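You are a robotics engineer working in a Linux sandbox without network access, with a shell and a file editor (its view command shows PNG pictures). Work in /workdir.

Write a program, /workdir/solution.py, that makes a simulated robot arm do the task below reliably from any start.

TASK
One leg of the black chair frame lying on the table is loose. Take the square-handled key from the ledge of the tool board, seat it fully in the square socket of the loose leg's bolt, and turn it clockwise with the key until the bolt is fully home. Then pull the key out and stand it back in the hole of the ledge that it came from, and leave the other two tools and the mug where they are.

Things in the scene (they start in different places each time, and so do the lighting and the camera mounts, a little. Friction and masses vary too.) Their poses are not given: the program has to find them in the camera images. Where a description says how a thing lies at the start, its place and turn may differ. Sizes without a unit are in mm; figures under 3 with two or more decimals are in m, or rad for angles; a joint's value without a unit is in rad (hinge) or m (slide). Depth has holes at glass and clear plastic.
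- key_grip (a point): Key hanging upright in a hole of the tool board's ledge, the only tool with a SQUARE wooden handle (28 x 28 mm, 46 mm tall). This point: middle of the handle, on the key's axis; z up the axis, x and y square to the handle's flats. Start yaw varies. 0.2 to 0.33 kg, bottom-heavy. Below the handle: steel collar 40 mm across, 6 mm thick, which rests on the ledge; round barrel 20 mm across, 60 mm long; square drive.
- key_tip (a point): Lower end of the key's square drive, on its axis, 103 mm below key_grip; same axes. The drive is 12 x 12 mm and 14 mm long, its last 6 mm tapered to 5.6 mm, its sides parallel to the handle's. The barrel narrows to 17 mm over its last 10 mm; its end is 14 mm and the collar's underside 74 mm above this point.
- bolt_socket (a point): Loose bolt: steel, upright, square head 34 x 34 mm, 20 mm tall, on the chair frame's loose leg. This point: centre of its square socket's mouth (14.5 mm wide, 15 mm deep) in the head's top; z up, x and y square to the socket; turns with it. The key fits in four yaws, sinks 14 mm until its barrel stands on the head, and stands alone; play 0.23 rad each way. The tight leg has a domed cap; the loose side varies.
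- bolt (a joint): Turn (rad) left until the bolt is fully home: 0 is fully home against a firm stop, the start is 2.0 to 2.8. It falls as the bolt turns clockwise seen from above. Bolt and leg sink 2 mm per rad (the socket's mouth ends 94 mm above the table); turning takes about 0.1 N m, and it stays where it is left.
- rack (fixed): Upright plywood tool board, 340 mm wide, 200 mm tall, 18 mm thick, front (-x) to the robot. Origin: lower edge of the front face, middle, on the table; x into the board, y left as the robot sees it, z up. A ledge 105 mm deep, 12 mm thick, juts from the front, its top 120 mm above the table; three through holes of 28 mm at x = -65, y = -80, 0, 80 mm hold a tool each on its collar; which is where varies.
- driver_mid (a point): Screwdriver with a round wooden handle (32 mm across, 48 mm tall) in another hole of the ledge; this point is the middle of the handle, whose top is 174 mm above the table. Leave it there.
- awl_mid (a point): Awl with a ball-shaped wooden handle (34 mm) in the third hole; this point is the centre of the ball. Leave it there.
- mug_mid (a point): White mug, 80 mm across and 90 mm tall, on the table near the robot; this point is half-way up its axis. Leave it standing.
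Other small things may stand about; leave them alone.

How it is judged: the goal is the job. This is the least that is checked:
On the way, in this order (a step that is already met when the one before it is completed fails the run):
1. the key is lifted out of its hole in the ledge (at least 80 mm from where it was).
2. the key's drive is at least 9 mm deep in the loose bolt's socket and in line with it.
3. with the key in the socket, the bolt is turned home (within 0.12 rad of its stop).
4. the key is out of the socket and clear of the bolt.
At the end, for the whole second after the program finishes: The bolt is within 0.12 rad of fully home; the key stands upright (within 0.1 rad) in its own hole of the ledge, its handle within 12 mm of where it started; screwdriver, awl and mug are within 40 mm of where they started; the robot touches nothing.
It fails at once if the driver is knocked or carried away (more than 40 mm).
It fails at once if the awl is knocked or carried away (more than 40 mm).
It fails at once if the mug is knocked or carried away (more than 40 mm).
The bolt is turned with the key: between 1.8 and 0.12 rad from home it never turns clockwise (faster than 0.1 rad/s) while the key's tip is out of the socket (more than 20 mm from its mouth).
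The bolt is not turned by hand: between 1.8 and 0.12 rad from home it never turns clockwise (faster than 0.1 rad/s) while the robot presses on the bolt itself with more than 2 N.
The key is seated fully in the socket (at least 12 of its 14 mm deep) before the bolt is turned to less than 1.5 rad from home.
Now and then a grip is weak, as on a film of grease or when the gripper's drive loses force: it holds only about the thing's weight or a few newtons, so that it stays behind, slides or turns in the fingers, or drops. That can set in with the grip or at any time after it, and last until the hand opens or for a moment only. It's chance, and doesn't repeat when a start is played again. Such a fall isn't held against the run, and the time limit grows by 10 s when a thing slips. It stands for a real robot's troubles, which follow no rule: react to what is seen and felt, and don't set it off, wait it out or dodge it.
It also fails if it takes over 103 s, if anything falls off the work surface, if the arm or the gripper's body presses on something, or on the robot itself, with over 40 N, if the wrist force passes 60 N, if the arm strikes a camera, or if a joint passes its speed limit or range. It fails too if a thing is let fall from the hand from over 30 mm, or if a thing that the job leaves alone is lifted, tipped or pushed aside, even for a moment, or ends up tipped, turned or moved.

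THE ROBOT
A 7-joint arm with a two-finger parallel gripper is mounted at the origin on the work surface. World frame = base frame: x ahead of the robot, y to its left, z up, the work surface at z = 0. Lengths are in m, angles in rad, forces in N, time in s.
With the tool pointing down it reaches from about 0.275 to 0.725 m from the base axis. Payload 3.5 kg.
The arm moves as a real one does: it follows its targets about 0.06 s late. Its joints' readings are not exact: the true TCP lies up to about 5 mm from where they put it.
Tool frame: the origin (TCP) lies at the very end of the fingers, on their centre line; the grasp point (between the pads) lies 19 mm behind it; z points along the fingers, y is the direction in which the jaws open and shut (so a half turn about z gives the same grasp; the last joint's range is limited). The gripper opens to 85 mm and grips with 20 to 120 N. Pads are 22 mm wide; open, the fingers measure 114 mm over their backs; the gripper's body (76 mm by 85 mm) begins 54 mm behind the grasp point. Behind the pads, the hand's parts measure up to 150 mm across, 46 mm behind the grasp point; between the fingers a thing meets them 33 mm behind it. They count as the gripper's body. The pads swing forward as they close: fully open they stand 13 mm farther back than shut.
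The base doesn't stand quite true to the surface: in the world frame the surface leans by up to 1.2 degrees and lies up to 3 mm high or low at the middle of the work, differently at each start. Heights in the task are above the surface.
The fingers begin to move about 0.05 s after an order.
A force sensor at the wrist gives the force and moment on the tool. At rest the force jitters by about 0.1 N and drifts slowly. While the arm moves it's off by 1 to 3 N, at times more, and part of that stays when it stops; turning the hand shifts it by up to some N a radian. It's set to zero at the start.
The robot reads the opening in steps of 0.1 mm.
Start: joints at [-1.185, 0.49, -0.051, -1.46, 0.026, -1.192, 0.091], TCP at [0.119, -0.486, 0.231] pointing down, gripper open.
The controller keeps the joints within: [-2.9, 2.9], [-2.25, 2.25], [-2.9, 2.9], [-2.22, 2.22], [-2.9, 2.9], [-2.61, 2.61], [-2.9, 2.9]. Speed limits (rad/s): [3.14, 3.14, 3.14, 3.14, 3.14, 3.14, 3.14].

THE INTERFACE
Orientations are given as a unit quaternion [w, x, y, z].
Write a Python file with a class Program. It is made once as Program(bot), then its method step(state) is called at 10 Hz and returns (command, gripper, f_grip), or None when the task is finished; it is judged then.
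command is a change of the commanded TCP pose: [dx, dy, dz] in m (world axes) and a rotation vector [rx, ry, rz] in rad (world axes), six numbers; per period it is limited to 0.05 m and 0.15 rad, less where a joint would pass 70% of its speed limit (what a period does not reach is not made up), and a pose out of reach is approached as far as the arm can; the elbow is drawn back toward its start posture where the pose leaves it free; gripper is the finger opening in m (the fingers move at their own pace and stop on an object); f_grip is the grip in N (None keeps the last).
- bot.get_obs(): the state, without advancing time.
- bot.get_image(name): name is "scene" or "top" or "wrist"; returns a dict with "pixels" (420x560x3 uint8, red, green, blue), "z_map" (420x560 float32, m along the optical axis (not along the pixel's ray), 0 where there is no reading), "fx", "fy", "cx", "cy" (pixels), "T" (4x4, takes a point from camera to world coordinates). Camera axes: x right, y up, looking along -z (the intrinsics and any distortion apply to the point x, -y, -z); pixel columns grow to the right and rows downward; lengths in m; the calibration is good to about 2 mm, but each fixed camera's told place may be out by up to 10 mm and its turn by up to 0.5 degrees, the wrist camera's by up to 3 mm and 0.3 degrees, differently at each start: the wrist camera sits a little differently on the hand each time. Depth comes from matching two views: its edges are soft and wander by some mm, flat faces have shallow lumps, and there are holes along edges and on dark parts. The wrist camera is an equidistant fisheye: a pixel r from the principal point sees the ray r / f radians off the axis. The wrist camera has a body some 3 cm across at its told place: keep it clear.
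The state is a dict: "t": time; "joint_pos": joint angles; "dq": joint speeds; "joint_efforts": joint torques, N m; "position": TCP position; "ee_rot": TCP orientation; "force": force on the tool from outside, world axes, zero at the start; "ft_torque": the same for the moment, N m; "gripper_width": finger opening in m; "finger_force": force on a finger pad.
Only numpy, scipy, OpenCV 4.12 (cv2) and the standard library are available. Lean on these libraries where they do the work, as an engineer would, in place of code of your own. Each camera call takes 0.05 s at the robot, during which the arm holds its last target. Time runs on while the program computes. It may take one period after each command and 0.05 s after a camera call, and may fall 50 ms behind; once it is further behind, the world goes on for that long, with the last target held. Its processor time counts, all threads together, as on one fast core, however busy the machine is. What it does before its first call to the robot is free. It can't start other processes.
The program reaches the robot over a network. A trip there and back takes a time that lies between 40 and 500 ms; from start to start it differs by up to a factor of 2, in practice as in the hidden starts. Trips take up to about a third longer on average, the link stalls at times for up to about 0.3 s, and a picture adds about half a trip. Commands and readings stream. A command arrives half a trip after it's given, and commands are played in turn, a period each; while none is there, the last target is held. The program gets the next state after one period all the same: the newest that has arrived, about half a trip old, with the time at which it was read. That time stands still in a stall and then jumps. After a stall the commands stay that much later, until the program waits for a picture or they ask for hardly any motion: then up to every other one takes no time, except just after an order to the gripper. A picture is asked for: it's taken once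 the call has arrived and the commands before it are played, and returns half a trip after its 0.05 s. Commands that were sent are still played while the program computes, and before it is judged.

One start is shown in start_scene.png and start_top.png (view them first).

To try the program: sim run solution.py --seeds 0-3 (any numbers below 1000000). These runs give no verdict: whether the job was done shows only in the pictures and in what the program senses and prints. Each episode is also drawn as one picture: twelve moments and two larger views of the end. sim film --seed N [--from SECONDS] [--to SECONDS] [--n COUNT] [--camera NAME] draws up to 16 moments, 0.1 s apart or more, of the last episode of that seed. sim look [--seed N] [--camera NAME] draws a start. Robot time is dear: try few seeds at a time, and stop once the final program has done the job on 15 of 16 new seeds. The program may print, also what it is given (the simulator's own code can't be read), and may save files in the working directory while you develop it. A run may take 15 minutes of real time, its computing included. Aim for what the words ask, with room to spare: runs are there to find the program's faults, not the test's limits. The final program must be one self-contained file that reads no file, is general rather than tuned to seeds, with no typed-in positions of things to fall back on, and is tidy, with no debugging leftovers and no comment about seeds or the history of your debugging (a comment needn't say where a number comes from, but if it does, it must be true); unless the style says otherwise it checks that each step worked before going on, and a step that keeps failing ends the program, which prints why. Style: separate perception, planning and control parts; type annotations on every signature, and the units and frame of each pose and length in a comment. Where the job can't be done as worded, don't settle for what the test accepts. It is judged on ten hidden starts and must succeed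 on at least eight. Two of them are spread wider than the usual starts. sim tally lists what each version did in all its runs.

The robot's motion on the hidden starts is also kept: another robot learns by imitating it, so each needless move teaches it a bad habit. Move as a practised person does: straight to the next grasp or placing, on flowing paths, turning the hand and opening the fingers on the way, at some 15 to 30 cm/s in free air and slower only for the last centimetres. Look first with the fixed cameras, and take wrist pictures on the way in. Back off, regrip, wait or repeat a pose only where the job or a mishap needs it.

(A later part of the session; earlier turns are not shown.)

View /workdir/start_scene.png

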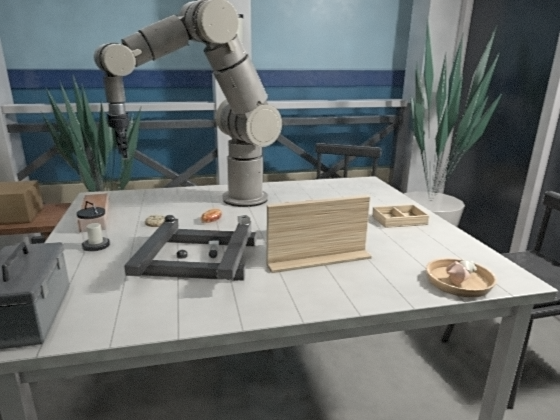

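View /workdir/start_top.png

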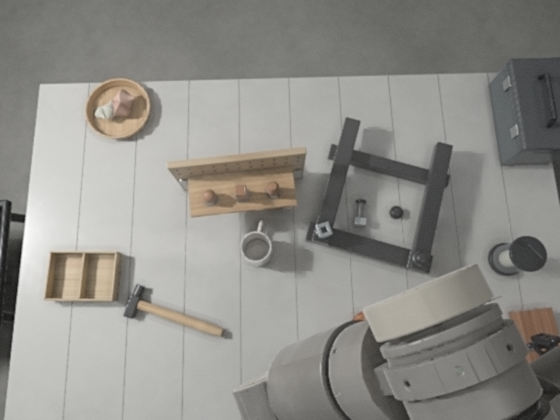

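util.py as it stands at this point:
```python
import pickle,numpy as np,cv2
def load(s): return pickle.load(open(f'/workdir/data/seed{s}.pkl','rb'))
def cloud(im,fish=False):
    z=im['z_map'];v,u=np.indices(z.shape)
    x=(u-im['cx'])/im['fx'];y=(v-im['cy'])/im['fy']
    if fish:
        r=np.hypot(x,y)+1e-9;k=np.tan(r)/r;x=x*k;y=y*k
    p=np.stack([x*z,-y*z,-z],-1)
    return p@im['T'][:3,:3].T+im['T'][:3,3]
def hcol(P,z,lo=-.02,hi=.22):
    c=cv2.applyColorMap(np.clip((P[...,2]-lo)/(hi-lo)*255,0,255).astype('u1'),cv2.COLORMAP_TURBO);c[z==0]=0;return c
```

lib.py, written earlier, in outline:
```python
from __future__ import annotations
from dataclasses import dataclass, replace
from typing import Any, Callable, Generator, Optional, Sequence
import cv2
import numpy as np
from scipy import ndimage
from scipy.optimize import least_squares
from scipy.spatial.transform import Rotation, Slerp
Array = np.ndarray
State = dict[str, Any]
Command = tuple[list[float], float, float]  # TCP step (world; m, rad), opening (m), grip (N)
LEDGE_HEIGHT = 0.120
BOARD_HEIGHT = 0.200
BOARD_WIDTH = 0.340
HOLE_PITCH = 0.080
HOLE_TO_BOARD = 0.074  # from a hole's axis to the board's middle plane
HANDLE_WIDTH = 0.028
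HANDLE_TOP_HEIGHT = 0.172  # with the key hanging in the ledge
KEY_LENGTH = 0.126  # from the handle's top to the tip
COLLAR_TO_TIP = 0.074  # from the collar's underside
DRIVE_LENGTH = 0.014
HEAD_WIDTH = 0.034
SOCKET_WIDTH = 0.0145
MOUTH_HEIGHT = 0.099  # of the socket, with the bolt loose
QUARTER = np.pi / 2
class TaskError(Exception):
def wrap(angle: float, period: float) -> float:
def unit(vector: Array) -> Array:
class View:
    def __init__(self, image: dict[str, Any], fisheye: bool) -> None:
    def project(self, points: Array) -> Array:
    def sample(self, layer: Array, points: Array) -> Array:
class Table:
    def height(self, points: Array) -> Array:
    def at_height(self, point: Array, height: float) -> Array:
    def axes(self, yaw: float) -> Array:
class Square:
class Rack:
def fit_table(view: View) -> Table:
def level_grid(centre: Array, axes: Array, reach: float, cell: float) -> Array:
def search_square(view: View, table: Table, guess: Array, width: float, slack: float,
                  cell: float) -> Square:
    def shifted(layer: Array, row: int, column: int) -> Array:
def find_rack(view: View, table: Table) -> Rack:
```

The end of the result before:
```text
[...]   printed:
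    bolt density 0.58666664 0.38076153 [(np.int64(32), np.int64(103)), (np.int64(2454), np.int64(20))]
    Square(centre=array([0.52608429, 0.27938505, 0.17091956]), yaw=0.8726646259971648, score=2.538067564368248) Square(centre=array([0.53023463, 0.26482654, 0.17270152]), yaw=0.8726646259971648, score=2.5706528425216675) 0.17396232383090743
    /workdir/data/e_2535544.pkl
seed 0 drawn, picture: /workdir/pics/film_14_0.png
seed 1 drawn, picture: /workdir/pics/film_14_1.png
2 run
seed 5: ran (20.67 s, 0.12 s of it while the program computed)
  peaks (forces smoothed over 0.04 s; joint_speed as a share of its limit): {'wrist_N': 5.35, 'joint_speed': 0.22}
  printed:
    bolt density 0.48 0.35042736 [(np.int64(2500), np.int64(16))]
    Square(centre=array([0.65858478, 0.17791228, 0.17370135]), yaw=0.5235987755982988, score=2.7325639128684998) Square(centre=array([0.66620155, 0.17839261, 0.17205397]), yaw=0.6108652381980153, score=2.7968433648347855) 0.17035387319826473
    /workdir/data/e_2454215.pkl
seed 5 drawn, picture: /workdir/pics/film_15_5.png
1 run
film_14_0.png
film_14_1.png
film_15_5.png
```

```bash
cd /workdir; mv data/e_2558140.pkl data/e0.pkl; mv data/e_2535544.pkl data/e1.pkl; mv data/e_2454215.pkl data/e5.pkl; python3 - <<'E'
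from util import *
for s in (0,1,5):
    L=pickle.load(open(f'data/e{s}.pkl','rb'))
    ims=[i[1]['pixels'][...,::-1] for i in L['im'][1:]];ims=ims[:1]+ims[2:]
    cv2.imwrite(f'w{s}.png',np.vstack([np.hstack(ims[i:i+3]) for i in range(0,9,3)]))
E
```

View /workdir/w0.png

View /workdir/w1.png

View /workdir/pics/film_15_5.png

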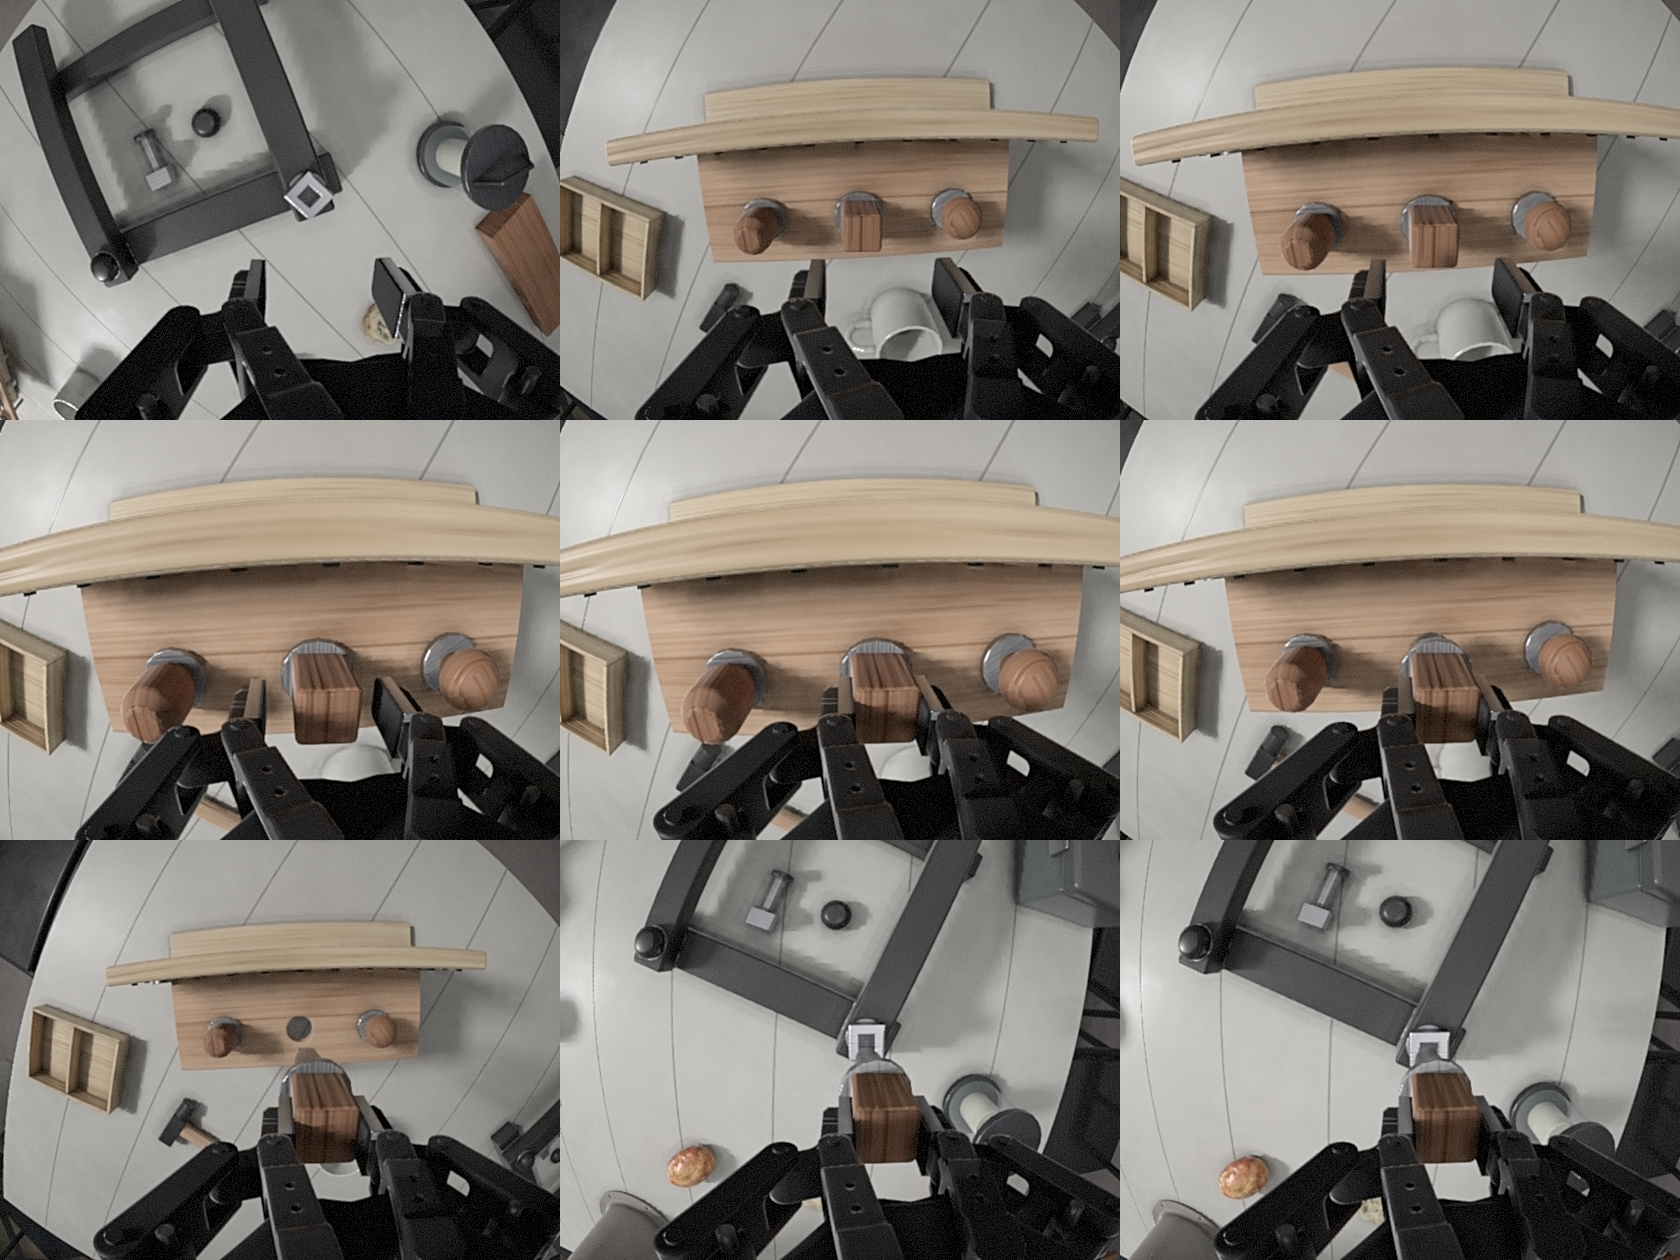

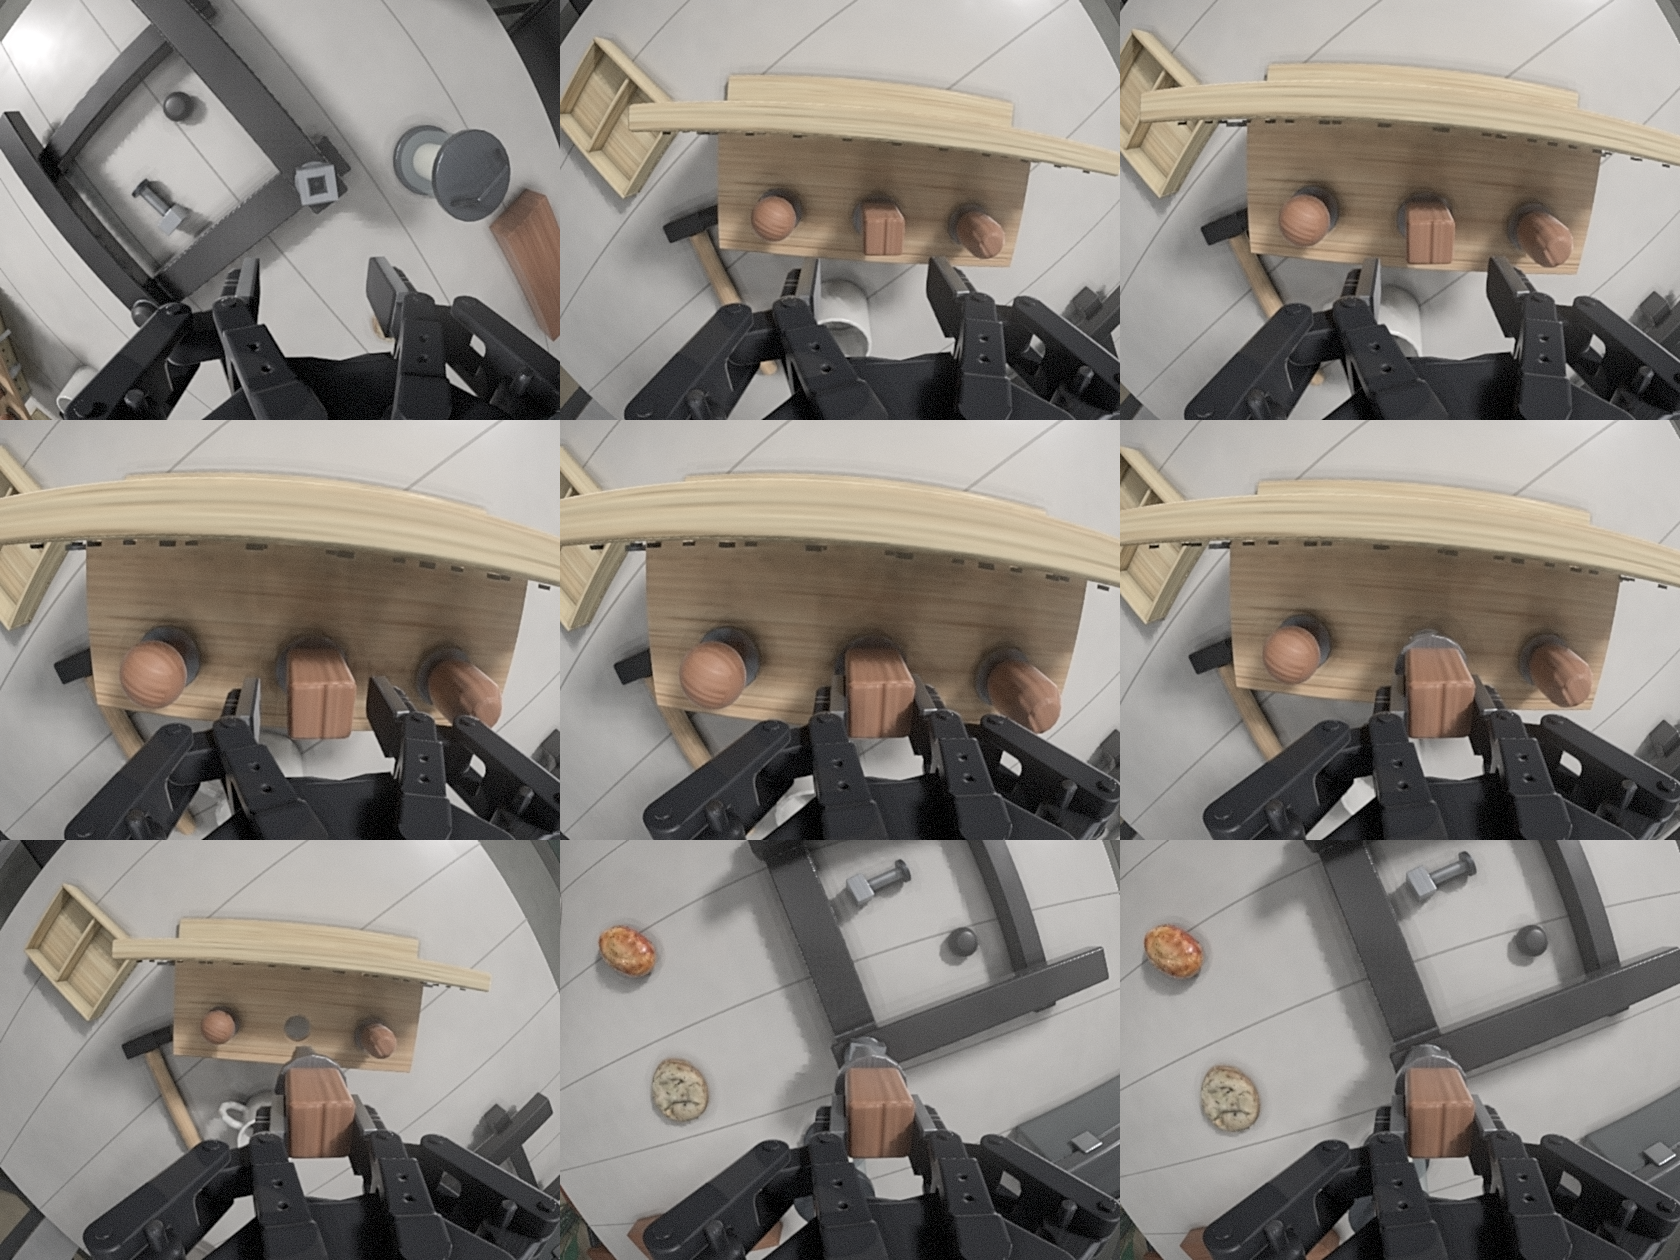

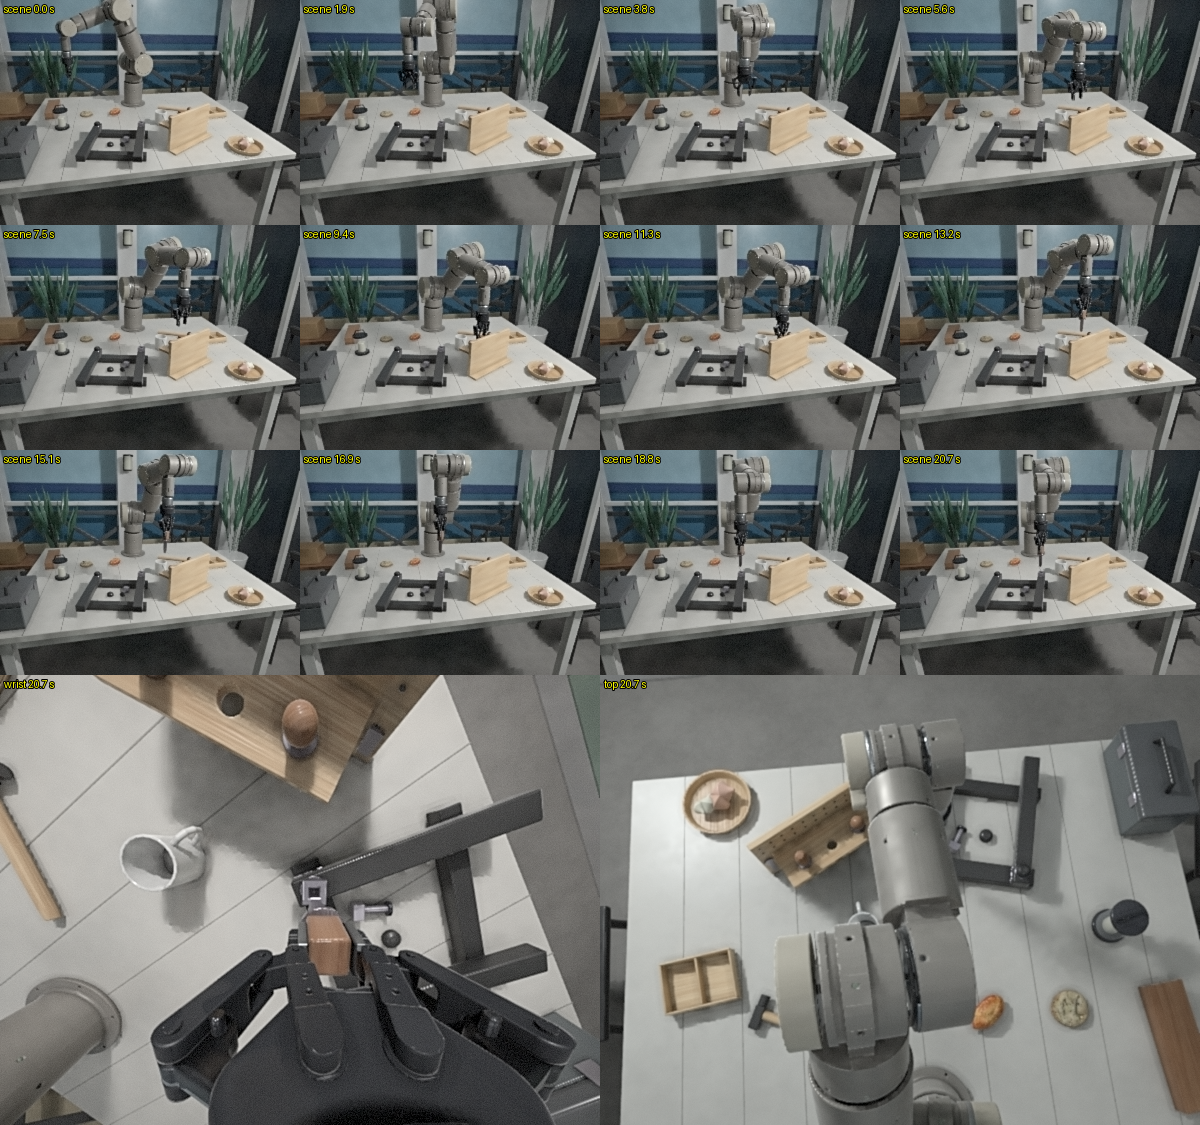

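```bash
cd /workdir; python3 - <<'E'
from util import *
from scipy.spatial.transform import Rotation as R
np.set_printoptions(precision=2,suppress=True,linewidth=200)
L=pickle.load(open('data/e0.pkl','rb'))
for i,(s,p,q) in enumerate(L['st']):
    if i%2==0 or 75<i<100: print(i,round(s['t'],3),p*1e3,(s['position']-p)*1e3,(R.from_quat(s['ee_rot'],scalar_first=True)*R.from_quat(q).inv()).as_rotvec()*100,s['force'],s['ft_torque'],round(s['gripper_width']*1e3,1),round(s['finger_force'],1),s['joint_pos'][[2,6]])
E
```

```bash
cd /workdir; python3 - <<'E'
from util import *
from lib import *
from scipy.spatial.transform import Rotation as R
np.set_printoptions(precision=2,suppress=True,linewidth=200)
rows=[]
for s in (0,1,5):
    L=pickle.load(open(f'data/e{s}.pkl','rb'));row=[]
    for n,im,o,p in L['im'][1:]:
        print(s,round(o['t'],2),(o['position']-p)*1e3,(im['T'][:3,3]-(o['position']+R.from_quat(o['ee_rot'],scalar_first=True).apply([.0704,-.01915,-.1433])))*1e3)
    for k in (3,9):
        im=L['im'][k][1];z=im['z_map'];lo,hi=(.18,.27) if k==3 else(.09,.24)
        c=cv2.applyColorMap(np.clip((z-lo)/(hi-lo)*255,0,255).astype('u1'),cv2.COLORMAP_TURBO);c[z==0]=0
        for a in(im['pixels'][...,::-1],c): row.append(cv2.resize(a[175:335,260:380],None,fx=3.5,fy=3.5,interpolation=cv2.INTER_NEAREST))
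    rows.append(np.hstack(row))
cv2.imwrite('a.png',np.vstack(rows))
E
```

View /workdir/a.png

```text
0 0.0 [ 120.16 -484.44  227.16] [0. 0. 0.] [0. 0. 0.] [0. 0. 0.] [-0. -0. -0.] 85.4 0.0 [-0.05  0.09]
2 0.45 [ 125.63 -483.2   227.55] [-5.5  -1.27 -0.35] [-0.02  0.01 -0.97] [-0.14 -0.19 -0.13] [-0.01  0.02 -0.  ] 84.8 0.0 [-0.05  0.09]
4 0.65 [ 141.67 -479.56  228.71] [-17.1   -4.41   0.5 ] [-0.42 -0.03 -3.09] [-0.87  0.64  0.27] [-0.01  0.05  0.  ] 57.8 0.0 [-0.05  0.09]
6 0.842 [ 167.3  -473.75  230.56] [-26.09  -6.85   1.72] [-0.75 -0.15 -4.64] [-0.57 -0.61  0.18] [ 0.    0.02 -0.  ] 52.0 0.0 [-0.04  0.1 ]
8 1.042 [ 200.89 -466.13  232.99] [-33.75  -8.53   1.58] [-0.8  -0.18 -5.96] [-0.09  0.73  0.63] [ 0.    0.03 -0.  ] 52.0 0.0 [-0.02  0.11]
10 1.242 [ 240.33 -457.19  235.84] [-41.61 -10.41   1.82] [-0.93 -0.23 -7.34] [-1.93  0.64 -0.32] [-0.01  0.08 -0.  ] 52.0 0.0 [0.   0.13]
12 1.45 [ 283.15 -447.48  238.93] [-42.62 -10.7    1.98] [-0.94 -0.37 -7.53] [-0.61 -1.36 -0.13] [0.01 0.03 0.  ] 52.0 0.0 [0.03 0.15]
14 1.642 [ 326.66 -437.62  242.07] [-45.28 -11.15   1.  ] [-0.8  -0.32 -7.98] [0.11 0.22 2.21] [0.   0.02 0.01] 52.0 0.0 [0.07 0.16]
16 1.825 [ 368.12 -428.22  245.06] [-46.85 -11.53   0.69] [-0.75 -0.35 -8.27] [-0.45  0.29  0.27] [ 0.    0.02 -0.  ] 52.0 0.0 [0.1  0.17]
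18 2.05 [ 404.92 -419.87  247.72] [-36.86  -9.11   1.12] [-0.65 -0.39 -6.49] [1.16 0.37 0.28] [0.   0.02 0.01] 52.0 0.0 [0.15 0.18]
20 2.25 [ 434.76 -413.1   249.87] [-29.88  -7.4    1.31] [-0.57 -0.42 -5.26] [ 0.11 -0.05  1.13] [-0.01  0.01  0.01] 52.0 0.0 [0.19 0.18]
22 2.45 [ 455.76 -408.34  251.39] [-21.02  -5.28   1.62] [-0.5  -0.44 -3.77] [-0.61  0.87 -0.3 ] [-0.    0.01  0.  ] 52.0 0.0 [0.22 0.18]
24 2.65 [ 466.61 -405.88  252.17] [-11.06  -3.03   2.29] [-0.47 -0.47 -2.01] [ 0.07 -0.1   0.2 ] [-0.02 -0.   -0.01] 52.0 0.0 [0.25 0.18]
26 3.1 [ 468.21 -403.59  252.23] [-0.93 -3.04  3.99] [-0.54 -0.57 -0.45] [-0.56  0.16 -0.01] [-0.01  0.04  0.01] 52.0 0.0 [0.26 0.18]
28 3.3 [ 470.07 -387.86  251.96] [ -3.11 -16.93   3.67] [-0.63 -0.35 -2.67] [-0.6  -1.28 -0.21] [-0.07  0.04  0.  ] 52.0 0.0 [0.25 0.17]
30 3.475 [ 473.7  -357.08  251.41] [ -4.7  -31.96   4.22] [-0.51 -0.4  -5.38] [-1.11  1.11 -0.63] [0.07 0.06 0.01] 52.0 0.0 [0.24 0.17]
32 3.7 [ 478.95 -312.61  250.62] [ -5.9  -43.75   5.12] [-0.59 -0.53 -7.35] [-0.7  -1.19  0.61] [-0.03  0.02  0.01] 52.0 0.0 [0.22 0.15]
34 3.9 [ 485.59 -256.38  249.62] [ -7.24 -54.96   5.78] [-0.58 -0.6  -9.27] [-0.38 -1.3  -1.53] [-0.04  0.04 -0.  ] 52.0 0.0 [0.2  0.14]
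36 4.1 [ 493.33 -190.85  248.46] [ -8.28 -63.75   6.33] [ -0.54  -0.69 -10.78] [-0.29 -1.43  0.08] [-0.04  0.05  0.01] 52.0 0.0 [0.19 0.14]
38 4.292 [ 501.83 -118.88  247.18] [ -9.73 -73.24   6.88] [ -0.53  -0.76 -12.3 ] [-1.48 -0.07  0.23] [-0.01  0.04  0.  ] 52.0 0.0 [0.19 0.14]
40 4.5 [510.71 -43.63 245.85] [ -9.99 -73.75   7.17] [ -0.38  -0.86 -12.47] [-1.18 -0.24 -1.37] [-0.02  0.06  0.  ] 52.0 0.0 [0.2  0.16]
42 4.7 [519.6   31.62 244.52] [-10.05 -73.08   7.16] [ -0.07  -0.88 -12.49] [-2.09 -2.77  0.32] [-0.03  0.07  0.01] 52.0 0.0 [0.23 0.19]
44 4.9 [528.1  103.58 243.24] [-10.17 -69.85   7.62] [  0.05  -1.08 -11.85] [-0.38 -1.93  0.77] [-0.02  0.07  0.01] 52.0 0.0 [0.26 0.22]
46 5.075 [535.83 169.11 242.08] [-10.35 -72.43   7.7 ] [  0.16  -1.05 -12.26] [-1.01 -1.8  -2.31] [-0.03  0.03  0.02] 52.0 0.0 [0.3  0.24]
48 5.292 [542.47 225.34 241.08] [ -8.67 -57.38   7.13] [ 0.26 -0.97 -9.63] [-0.21 -2.12 -0.88] [-0.02  0.04  0.01] 52.0 0.0 [0.34 0.26]
50 5.5 [547.72 269.82 240.29] [ -7.06 -43.46   6.53] [ 0.33 -0.9  -7.23] [-2.56 -1.75  0.46] [-0.01  0.04  0.01] 52.0 0.0 [0.39 0.27]
52 5.7 [551.36 300.59 239.74] [ -5.53 -30.19   5.92] [ 0.38 -0.84 -5.09] [-1.01 -1.12  1.12] [-0.01  0.04  0.01] 52.0 0.0 [0.42 0.26]
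54 5.892 [553.21 316.32 239.47] [ -3.95 -16.61   5.35] [ 0.41 -0.81 -2.78] [-0.98 -1.96  1.27] [-0.01  0.03  0.  ] 52.0 0.0 [0.43 0.26]
56 6.333 [553.45 318.31 239.43] [-0.76 -1.31  4.44] [ 0.28 -0.85 -0.1 ] [-1.2  -1.55  0.32] [-0.08  0.02  0.01] 52.0 0.0 [0.43 0.24]
58 6.55 [553.45 318.31 239.43] [-0.59 -2.06  4.47] [ 0.29 -0.79 -0.21] [-1.47 -1.32  0.01] [-0.06  0.04  0.01] 52.0 0.0 [0.42 0.24]
60 6.742 [553.45 318.31 239.43] [-0.72 -1.51  4.15] [ 0.32 -0.75 -0.18] [-1.26 -0.79  0.1 ] [-0.04  0.04  0.01] 52.0 0.0 [0.41 0.23]
62 7.192 [552.11 318.62 232.29] [ 0.3  -1.48 11.14] [ 0.34 -0.71 -0.11] [-1.22 -0.87  0.7 ] [-0.05  0.04  0.01] 52.0 0.0 [0.39 0.22]
64 7.367 [549.11 319.31 216.26] [ 3.53 -1.58 22.56] [ 0.55 -1.02 -0.25] [-0.55 -0.93  1.02] [-0.05  0.02  0.02] 52.0 0.0 [0.37 0.22]
66 7.583 [546.71 319.86 203.4 ] [ 1.5  -1.68 17.38] [ 0.33 -0.69 -0.12] [-0.25 -0.87 -0.24] [-0.04  0.03  0.01] 52.0 0.0 [0.34 0.22]
68 8.058 [546.35 319.96 200.15] [-1.1  -1.35  5.1 ] [ 0.28 -0.67 -0.14] [-0.99 -0.88  0.01] [-0.04  0.04  0.02] 52.0 0.0 [0.31 0.21]
70 8.267 [546.33 320.09 189.98] [-0.75 -0.93 14.08] [ 0.45 -0.82 -0.11] [-1.28 -0.93  0.45] [-0.04  0.07  0.02] 52.0 0.0 [0.3  0.21]
72 8.467 [546.29 320.31 173.52] [-0.21 -0.97 21.18] [ 0.48 -0.9  -0.16] [-1.89 -1.15  0.65] [-0.04  0.04  0.01] 52.0 0.0 [0.28 0.21]
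74 8.667 [546.26 320.52 157.06] [-0.97 -1.35 19.97] [ 0.33 -0.68 -0.13] [-1.18 -1.85 -0.67] [-0.04  0.05  0.01] 52.0 0.0 [0.27 0.2 ]
76 8.867 [546.24 320.65 146.89] [-1.1  -1.28 13.68] [ 0.31 -0.65 -0.12] [-1.72 -0.93 -0.73] [-0.04  0.04  0.01] 52.0 0.0 [0.25 0.2 ]
77 8.967 [546.24 320.67 145.52] [-1.13 -1.24  8.93] [ 0.31 -0.65 -0.12] [-1.72 -1.95  0.73] [-0.05  0.04  0.01] 52.0 0.0 [0.24 0.2 ]
78 9.333 [546.24 320.67 145.52] [-1.11 -1.36  3.83] [ 0.29 -0.68 -0.14] [-1.13 -1.    0.16] [-0.05  0.05  0.01] 52.0 0.0 [0.23 0.2 ]
79 9.45 [546.24 320.67 145.52] [-1.15 -1.28  3.88] [ 0.31 -0.68 -0.09] [-0.96 -0.95  0.12] [-0.03  0.02  0.01] 49.6 0.0 [0.23 0.19]
80 9.55 [546.24 320.67 145.52] [-1.62 -1.31  3.88] [ 0.31 -0.63 -0.09] [-1.17 -0.97 -0.12] [-0.04  0.05  0.02] 35.0 0.0 [0.23 0.19]
81 9.642 [546.24 320.67 145.52] [-0.78 -1.19  4.55] [ 0.38 -0.82 -0.14] [-0.06 -1.29 -0.89] [-0.04 -0.03  0.02] 27.1 59.2 [0.22 0.19]
82 9.742 [546.24 320.67 145.52] [-0.82 -1.05  4.25] [ 0.38 -0.79 -0.12] [-1.41 -1.18  1.81] [-0.1   0.05  0.01] 27.1 59.5 [0.22 0.19]
83 9.842 [546.24 320.67 145.52] [-0.79 -1.03  4.24] [ 0.38 -0.78 -0.13] [-2.42 -1.9   3.57] [-0.25  0.3   0.01] 27.1 59.7 [0.22 0.19]
84 9.95 [546.24 320.67 145.52] [-0.73 -1.01  4.25] [ 0.39 -0.79 -0.14] [-1.97 -1.47  3.23] [-0.19  0.2   0.02] 27.1 59.7 [0.21 0.19]
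85 10.05 [546.24 320.67 145.52] [-0.73 -1.01  4.25] [ 0.38 -0.78 -0.14] [-2.05 -1.61  3.43] [-0.19  0.2   0.01] 27.1 59.7 [0.21 0.18]
86 10.133 [546.24 320.67 145.52] [-0.73 -1.02  4.25] [ 0.38 -0.78 -0.13] [-1.72 -1.63  3.61] [-0.18  0.17  0.  ] 27.1 59.7 [0.21 0.18]
87 10.233 [546.24 320.67 145.52] [-0.73 -1.02  4.25] [ 0.38 -0.78 -0.13] [-1.77 -1.4   3.92] [-0.16  0.15  0.01] 27.1 59.7 [0.2  0.18]
88 10.35 [546.24 320.67 145.52] [-0.74 -1.02  4.25] [ 0.38 -0.78 -0.13] [-1.57 -1.38  4.12] [-0.14  0.11  0.02] 27.1 59.8 [0.2  0.18]
89 10.442 [546.24 320.67 145.52] [-0.74 -1.02  4.25] [ 0.38 -0.77 -0.13] [-1.51 -1.16  4.51] [-0.13  0.09  0.01] 27.1 59.8 [0.2  0.18]
90 10.8 [546.24 320.65 146.67] [-0.74 -1.01  3.12] [ 0.37 -0.77 -0.14] [-1.38 -0.96  4.96] [-0.06  0.05  0.02] 27.1 59.9 [0.19 0.18]
91 10.908 [546.24 320.61 149.92] [-0.76 -0.98 -0.13] [ 0.37 -0.77 -0.13] [-0.29 -0.81  4.1 ] [-0.   -0.11  0.01] 27.1 59.9 [0.19 0.18]
92 10.983 [546.25 320.55 154.78] [-1.33 -1.08 -4.96] [ 0.32 -0.6  -0.12] [-0.44 -1.14 -0.73] [-0.04 -0.08  0.02] 27.1 59.5 [0.19 0.18]
93 11.092 [546.27 320.47 160.52] [-2.45 -1.51 -9.44] [ 0.11 -0.22 -0.11] [-1.12 -1.6  -2.69] [-0.05  0.04  0.02] 27.1 59.2 [0.19 0.17]
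94 11.2 [546.28 320.4  166.26] [-1.98 -1.43 -9.7 ] [ 0.14 -0.32 -0.13] [-2.12 -0.2  -3.04] [-0.05  0.04  0.01] 27.1 59.2 [0.19 0.17]
95 11.308 [546.29 320.34 171.13] [-1.13 -1.09 -6.59] [ 0.29 -0.62 -0.14] [-1.48 -1.7  -1.76] [-0.04  0.04  0.01] 27.1 59.2 [0.19 0.17]
96 11.408 [546.3  320.29 174.38] [-0.81 -1.18 -3.39] [ 0.33 -0.74 -0.17] [-0.8  -1.92 -2.85] [-0.04  0.05  0.01] 27.1 59.2 [0.19 0.17]
97 11.5 [546.3  320.28 175.52] [-0.72 -1.27  0.01] [ 0.34 -0.77 -0.18] [-1.33 -1.17 -3.32] [-0.05  0.06  0.01] 27.1 59.2 [0.19 0.17]
98 11.85 [546.3  320.25 177.91] [-0.94 -0.96  1.83] [ 0.37 -0.73 -0.13] [-1.24 -1.12 -1.96] [-0.06  0.04  0.01] 27.1 59.2 [0.19 0.17]
99 11.967 [546.32 320.16 184.9 ] [-1.22 -0.99 -5.14] [ 0.32 -0.65 -0.1 ] [-1.   -0.88 -2.66] [-0.05  0.04  0.02] 27.1 59.2 [0.19 0.17]
100 12.067 [546.34 320.01 196.02] [ -1.8   -1.44 -13.79] [ 0.18 -0.44 -0.13] [-1.02 -0.94 -3.53] [-0.03  0.06  0.01] 27.1 59.2 [0.19 0.17]
102 12.258 [546.41 319.61 227.4 ] [ -0.97  -0.96 -24.78] [ 0.3 -0.8 -0.2] [-0.97  0.45 -1.97] [-0.06  0.    0.02] 27.1 59.2 [0.19 0.17]
104 12.467 [546.49 319.14 263.63] [ -1.93   0.29 -28.27] [ 0.48 -0.66 -0.04] [-2.18  0.68 -1.78] [-0.07  0.04  0.01] 27.1 59.2 [0.21 0.17]
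106 12.667 [546.55 318.74 295.01] [ -1.71   0.33 -22.9 ] [ 0.55 -0.78  0.04] [-2.41 -1.58 -2.35] [-0.06  0.06  0.02] 27.1 59.2 [0.23 0.17]
108 12.842 [546.59 318.5  313.12] [ -1.52   0.3  -13.37] [ 0.61 -0.87  0.05] [-2.29 -0.79 -1.38] [-0.05  0.06  0.01] 27.1 59.2 [0.26 0.17]
110 13.308 [546.38 316.49 315.48] [-0.71  1.12  5.54] [ 0.49 -0.91  0.01] [-1.06 -0.99 -2.12] [-0.05  0.04  0.01] 27.1 59.2 [0.28 0.17]
112 13.508 [544.68 300.74 315.28] [ 0.8  14.69  3.55] [ 0.25 -0.67  0.91] [-0.91  0.33 -2.04] [ 0.03 -0.02  0.02] 27.1 59.2 [0.28 0.17]
114 13.7 [541.34 269.92 314.89] [ 2.39 29.42  3.69] [ 0.24 -0.66  1.75] [-0.97 -0.68 -2.07] [-0.01  0.02  0.01] 27.1 59.2 [0.25 0.16]
116 13.892 [536.52 225.4  314.33] [ 4.07 44.49  4.77] [ 0.27 -0.79  2.65] [-1.42 -1.02 -2.41] [0.   0.03 0.02] 27.1 59.2 [0.21 0.13]
118 14.1 [530.42 169.1  313.62] [ 5.13 54.48  5.35] [ 0.25 -0.87  3.26] [-1.77  0.45 -0.07] [-0.01  0.05  0.01] 27.1 59.2 [0.16 0.07]
120 14.275 [523.31 103.49 312.78] [ 6.91 71.28  5.97] [ 0.24 -0.95  4.27] [-0.92 -1.48 -2.2 ] [-0.01  0.03  0.01] 27.1 59.2 [0.11 0.01]
122 14.492 [515.51  31.44 311.87] [ 6.94 72.91  6.37] [ 0.2  -1.01  4.36] [-1.28  0.26 -1.44] [-0.04  0.05  0.01] 27.1 59.2 [ 0.05 -0.08]
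124 14.708 [507.35 -43.9  310.91] [ 6.43 70.24  6.58] [ 0.15 -1.05  4.18] [-1.76 -0.79 -1.98] [-0.04  0.1   0.02] 27.1 59.2 [ 0.  -0.2]
126 14.908 [ 499.18 -119.24  309.96] [ 6.14 70.26  6.98] [ 0.1  -1.12  4.14] [-2.96 -2.2  -3.81] [-0.03  0.06  0.01] 27.1 59.2 [-0.03 -0.31]
128 15.108 [ 491.38 -191.29  309.05] [ 5.29 67.14  7.08] [ 0.01 -1.23  3.89] [-2.37  0.97 -0.67] [-0.04  0.11  0.01] 27.1 59.2 [-0.05 -0.42]
130 15.308 [ 484.27 -256.9   308.21] [ 4.06 60.31  6.91] [-0.12 -1.13  3.29] [-3.44 -0.64 -3.44] [-0.07  0.09  0.02] 27.1 59.2 [-0.05 -0.52]
132 15.508 [ 478.17 -313.19  307.5 ] [ 3.15 52.03  6.42] [ 0.03 -1.13  2.65] [-1.14 -1.21 -1.76] [-0.06  0.06  0.01] 27.1 59.2 [-0.04 -0.59]
134 15.692 [ 473.35 -357.72  306.94] [ 2.33 44.91  6.07] [-0.01 -1.05  2.24] [-0.12 -1.6  -3.12] [-0.04  0.03  0.01] 27.1 59.2 [-0.01 -0.64]
136 15.908 [ 470.01 -388.54  306.54] [ 0.44 27.44  5.49] [-0.03 -0.97  1.19] [ 0.21  0.04 -3.09] [-0.08  0.04  0.02] 27.1 59.2 [ 0.03 -0.67]
138 16.108 [ 468.31 -404.29  306.35] [-1.07 12.95  4.98] [-0.03 -0.92  0.33] [-0.7  -1.07 -1.16] [-0.09  0.03  0.01] 27.1 59.2 [ 0.07 -0.68]
140 16.292 [ 468.09 -406.24  304.26] [-1.62  0.77  6.56] [-0.02 -0.87 -0.23] [-0.7  -1.5  -1.79] [-0.07  0.05  0.01] 27.1 59.2 [ 0.1  -0.69]
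142 16.492 [ 468.06 -406.06  289.64] [-0.5  -1.28 19.76] [-0.05 -0.92 -0.04] [-1.28 -0.22 -0.85] [-0.01  0.07  0.  ] 27.1 59.2 [ 0.11 -0.69]
144 16.7 [ 468.01 -405.79  268.95] [-0.43 -0.8  23.79] [ 0.07 -0.62  0.09] [-1.82  0.46 -2.3 ] [0.01 0.06 0.02] 27.1 59.2 [ 0.11 -0.69]
146 16.883 [ 467.98 -405.6   254.33] [-1.54 -2.04 21.53] [-0.09 -0.78 -0.28] [-0.06 -0.99 -1.87] [-0.04  0.04  0.01] 27.1 59.2 [ 0.1  -0.69]
148 17.35 [ 467.97 -405.56  251.13] [-1.4  -1.2   5.39] [ 0.   -0.78 -0.17] [-1.07 -0.7  -2.3 ] [-0.05  0.05  0.02] 27.1 59.2 [ 0.09 -0.69]
150 17.567 [ 467.96 -405.45  243.01] [ 0.35 -0.73 12.13] [-0.02 -1.   -0.  ] [-1.18  0.41 -2.7 ] [-0.03  0.03  0.01] 27.1 59.2 [ 0.1  -0.69]
152 17.767 [ 467.93 -405.31  231.53] [-0.39 -0.94 14.9 ] [-0.01 -0.9  -0.06] [-1.75 -0.43 -2.22] [-0.03  0.07  0.01] 27.1 59.2 [ 0.1  -0.69]
154 17.95 [ 467.92 -405.2   223.41] [-0.36 -0.55 11.74] [ 0.12 -0.83 -0.01] [-1.28  0.69 -1.34] [-0.03  0.06  0.01] 27.1 59.2 [ 0.1  -0.69]
156 18.375 [ 467.91 -405.19  222.27] [-1.49 -1.51  3.95] [-0.02 -0.72 -0.22] [-1.04 -0.37 -1.76] [-0.03  0.04  0.01] 27.1 59.2 [ 0.1  -0.68]
158 18.608 [ 467.91 -405.19  222.27] [-0.9  -1.27  3.72] [ 0.02 -0.75 -0.16] [-1.13 -0.44 -1.85] [-0.04  0.03  0.02] 27.1 59.2 [ 0.1  -0.68]
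160 18.8 [ 467.91 -405.19  222.27] [-1.1  -0.99  3.02] [ 0.12 -0.67 -0.14] [-1.29 -0.2  -2.2 ] [-0.02  0.06  0.  ] 27.1 59.2 [ 0.1  -0.68]
```

```text
0 3.0 [-0.5  -0.82  3.9 ] [-0.66 -0.34 -0.26]
0 6.25 [-1.07 -0.67  4.32] [-0.58 -0.14  0.02]
0 6.99 [-0.82 -1.16  4.11] [-0.03 -0.02 -0.09]
0 7.97 [-1.12 -1.25  3.79] [-0.08  0.11  0.19]
0 9.25 [-1.12 -1.28  3.86] [0.02 0.1  0.2 ]
0 10.71 [-0.74 -1.03  4.26] [ 0.01  0.02 -0.07]
0 11.75 [-1.03 -0.87  4.15] [ 0.16  0.04 -0.18]
0 13.19 [-1.16 -0.58  5.47] [ 0.    0.33 -0.48]
0 17.27 [-1.35 -1.23  4.37] [-0.02  0.07  0.28]
0 18.31 [-1.58 -1.65  3.99] [0.47 0.66 0.13]
1 2.96 [ 1.01 -3.5   5.82] [-0.94 -0.58 -0.18]
1 6.24 [ 0.93 -4.64  6.2 ] [-0.82  0.92 -0.28]
1 6.97 [ 0.43 -4.    6.03] [-0.11  0.05 -0.09]
1 7.86 [ 0.01 -4.32  5.53] [0.11 0.16 0.46]
1 9.12 [-0.04 -4.16  5.64] [0.13 0.11 0.39]
1 10.57 [ 0.64 -3.92  6.27] [-0.01  0.02 -0.06]
1 11.62 [ 0.35 -3.96  6.17] [ 0.15  0.07 -0.15]
1 13.06 [ 0.11 -3.56  6.89] [ 0.04  0.23 -0.45]
1 17.16 [ 0.22 -4.06  6.01] [-0.18  0.1   0.27]
1 18.2 [ 0.37 -3.89  5.96] [-0.1   0.04  0.07]
5 3.06 [ 0.02 -2.41  5.54] [-1.08 -0.5  -0.93]
5 6.37 [ 0.56 -4.49  6.19] [-0.35  1.07 -0.28]
5 7.16 [ 0.17 -4.12  6.03] [-0.04  0.08 -0.07]
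5 8.31 [-0.16 -4.18  5.41] [ 0.03 -0.12  0.27]
5 9.62 [ 0.08 -4.1   5.94] [-0.07  0.06 -0.19]
5 11.06 [ 0.3  -3.93  6.09] [ 0.01  0.01 -0.06]
5 12.12 [-0.02 -3.62  6.04] [ 0.16 -0.19 -0.19]
5 13.59 [ 0.71 -2.41  7.94] [-0.34  0.38  0.81]
5 17.66 [ 0.05 -4.05  5.83] [-0.18  0.08  0.15]
5 18.73 [ 0.06 -4.05  5.89] [-0.09  0.07 -0.  ]
```

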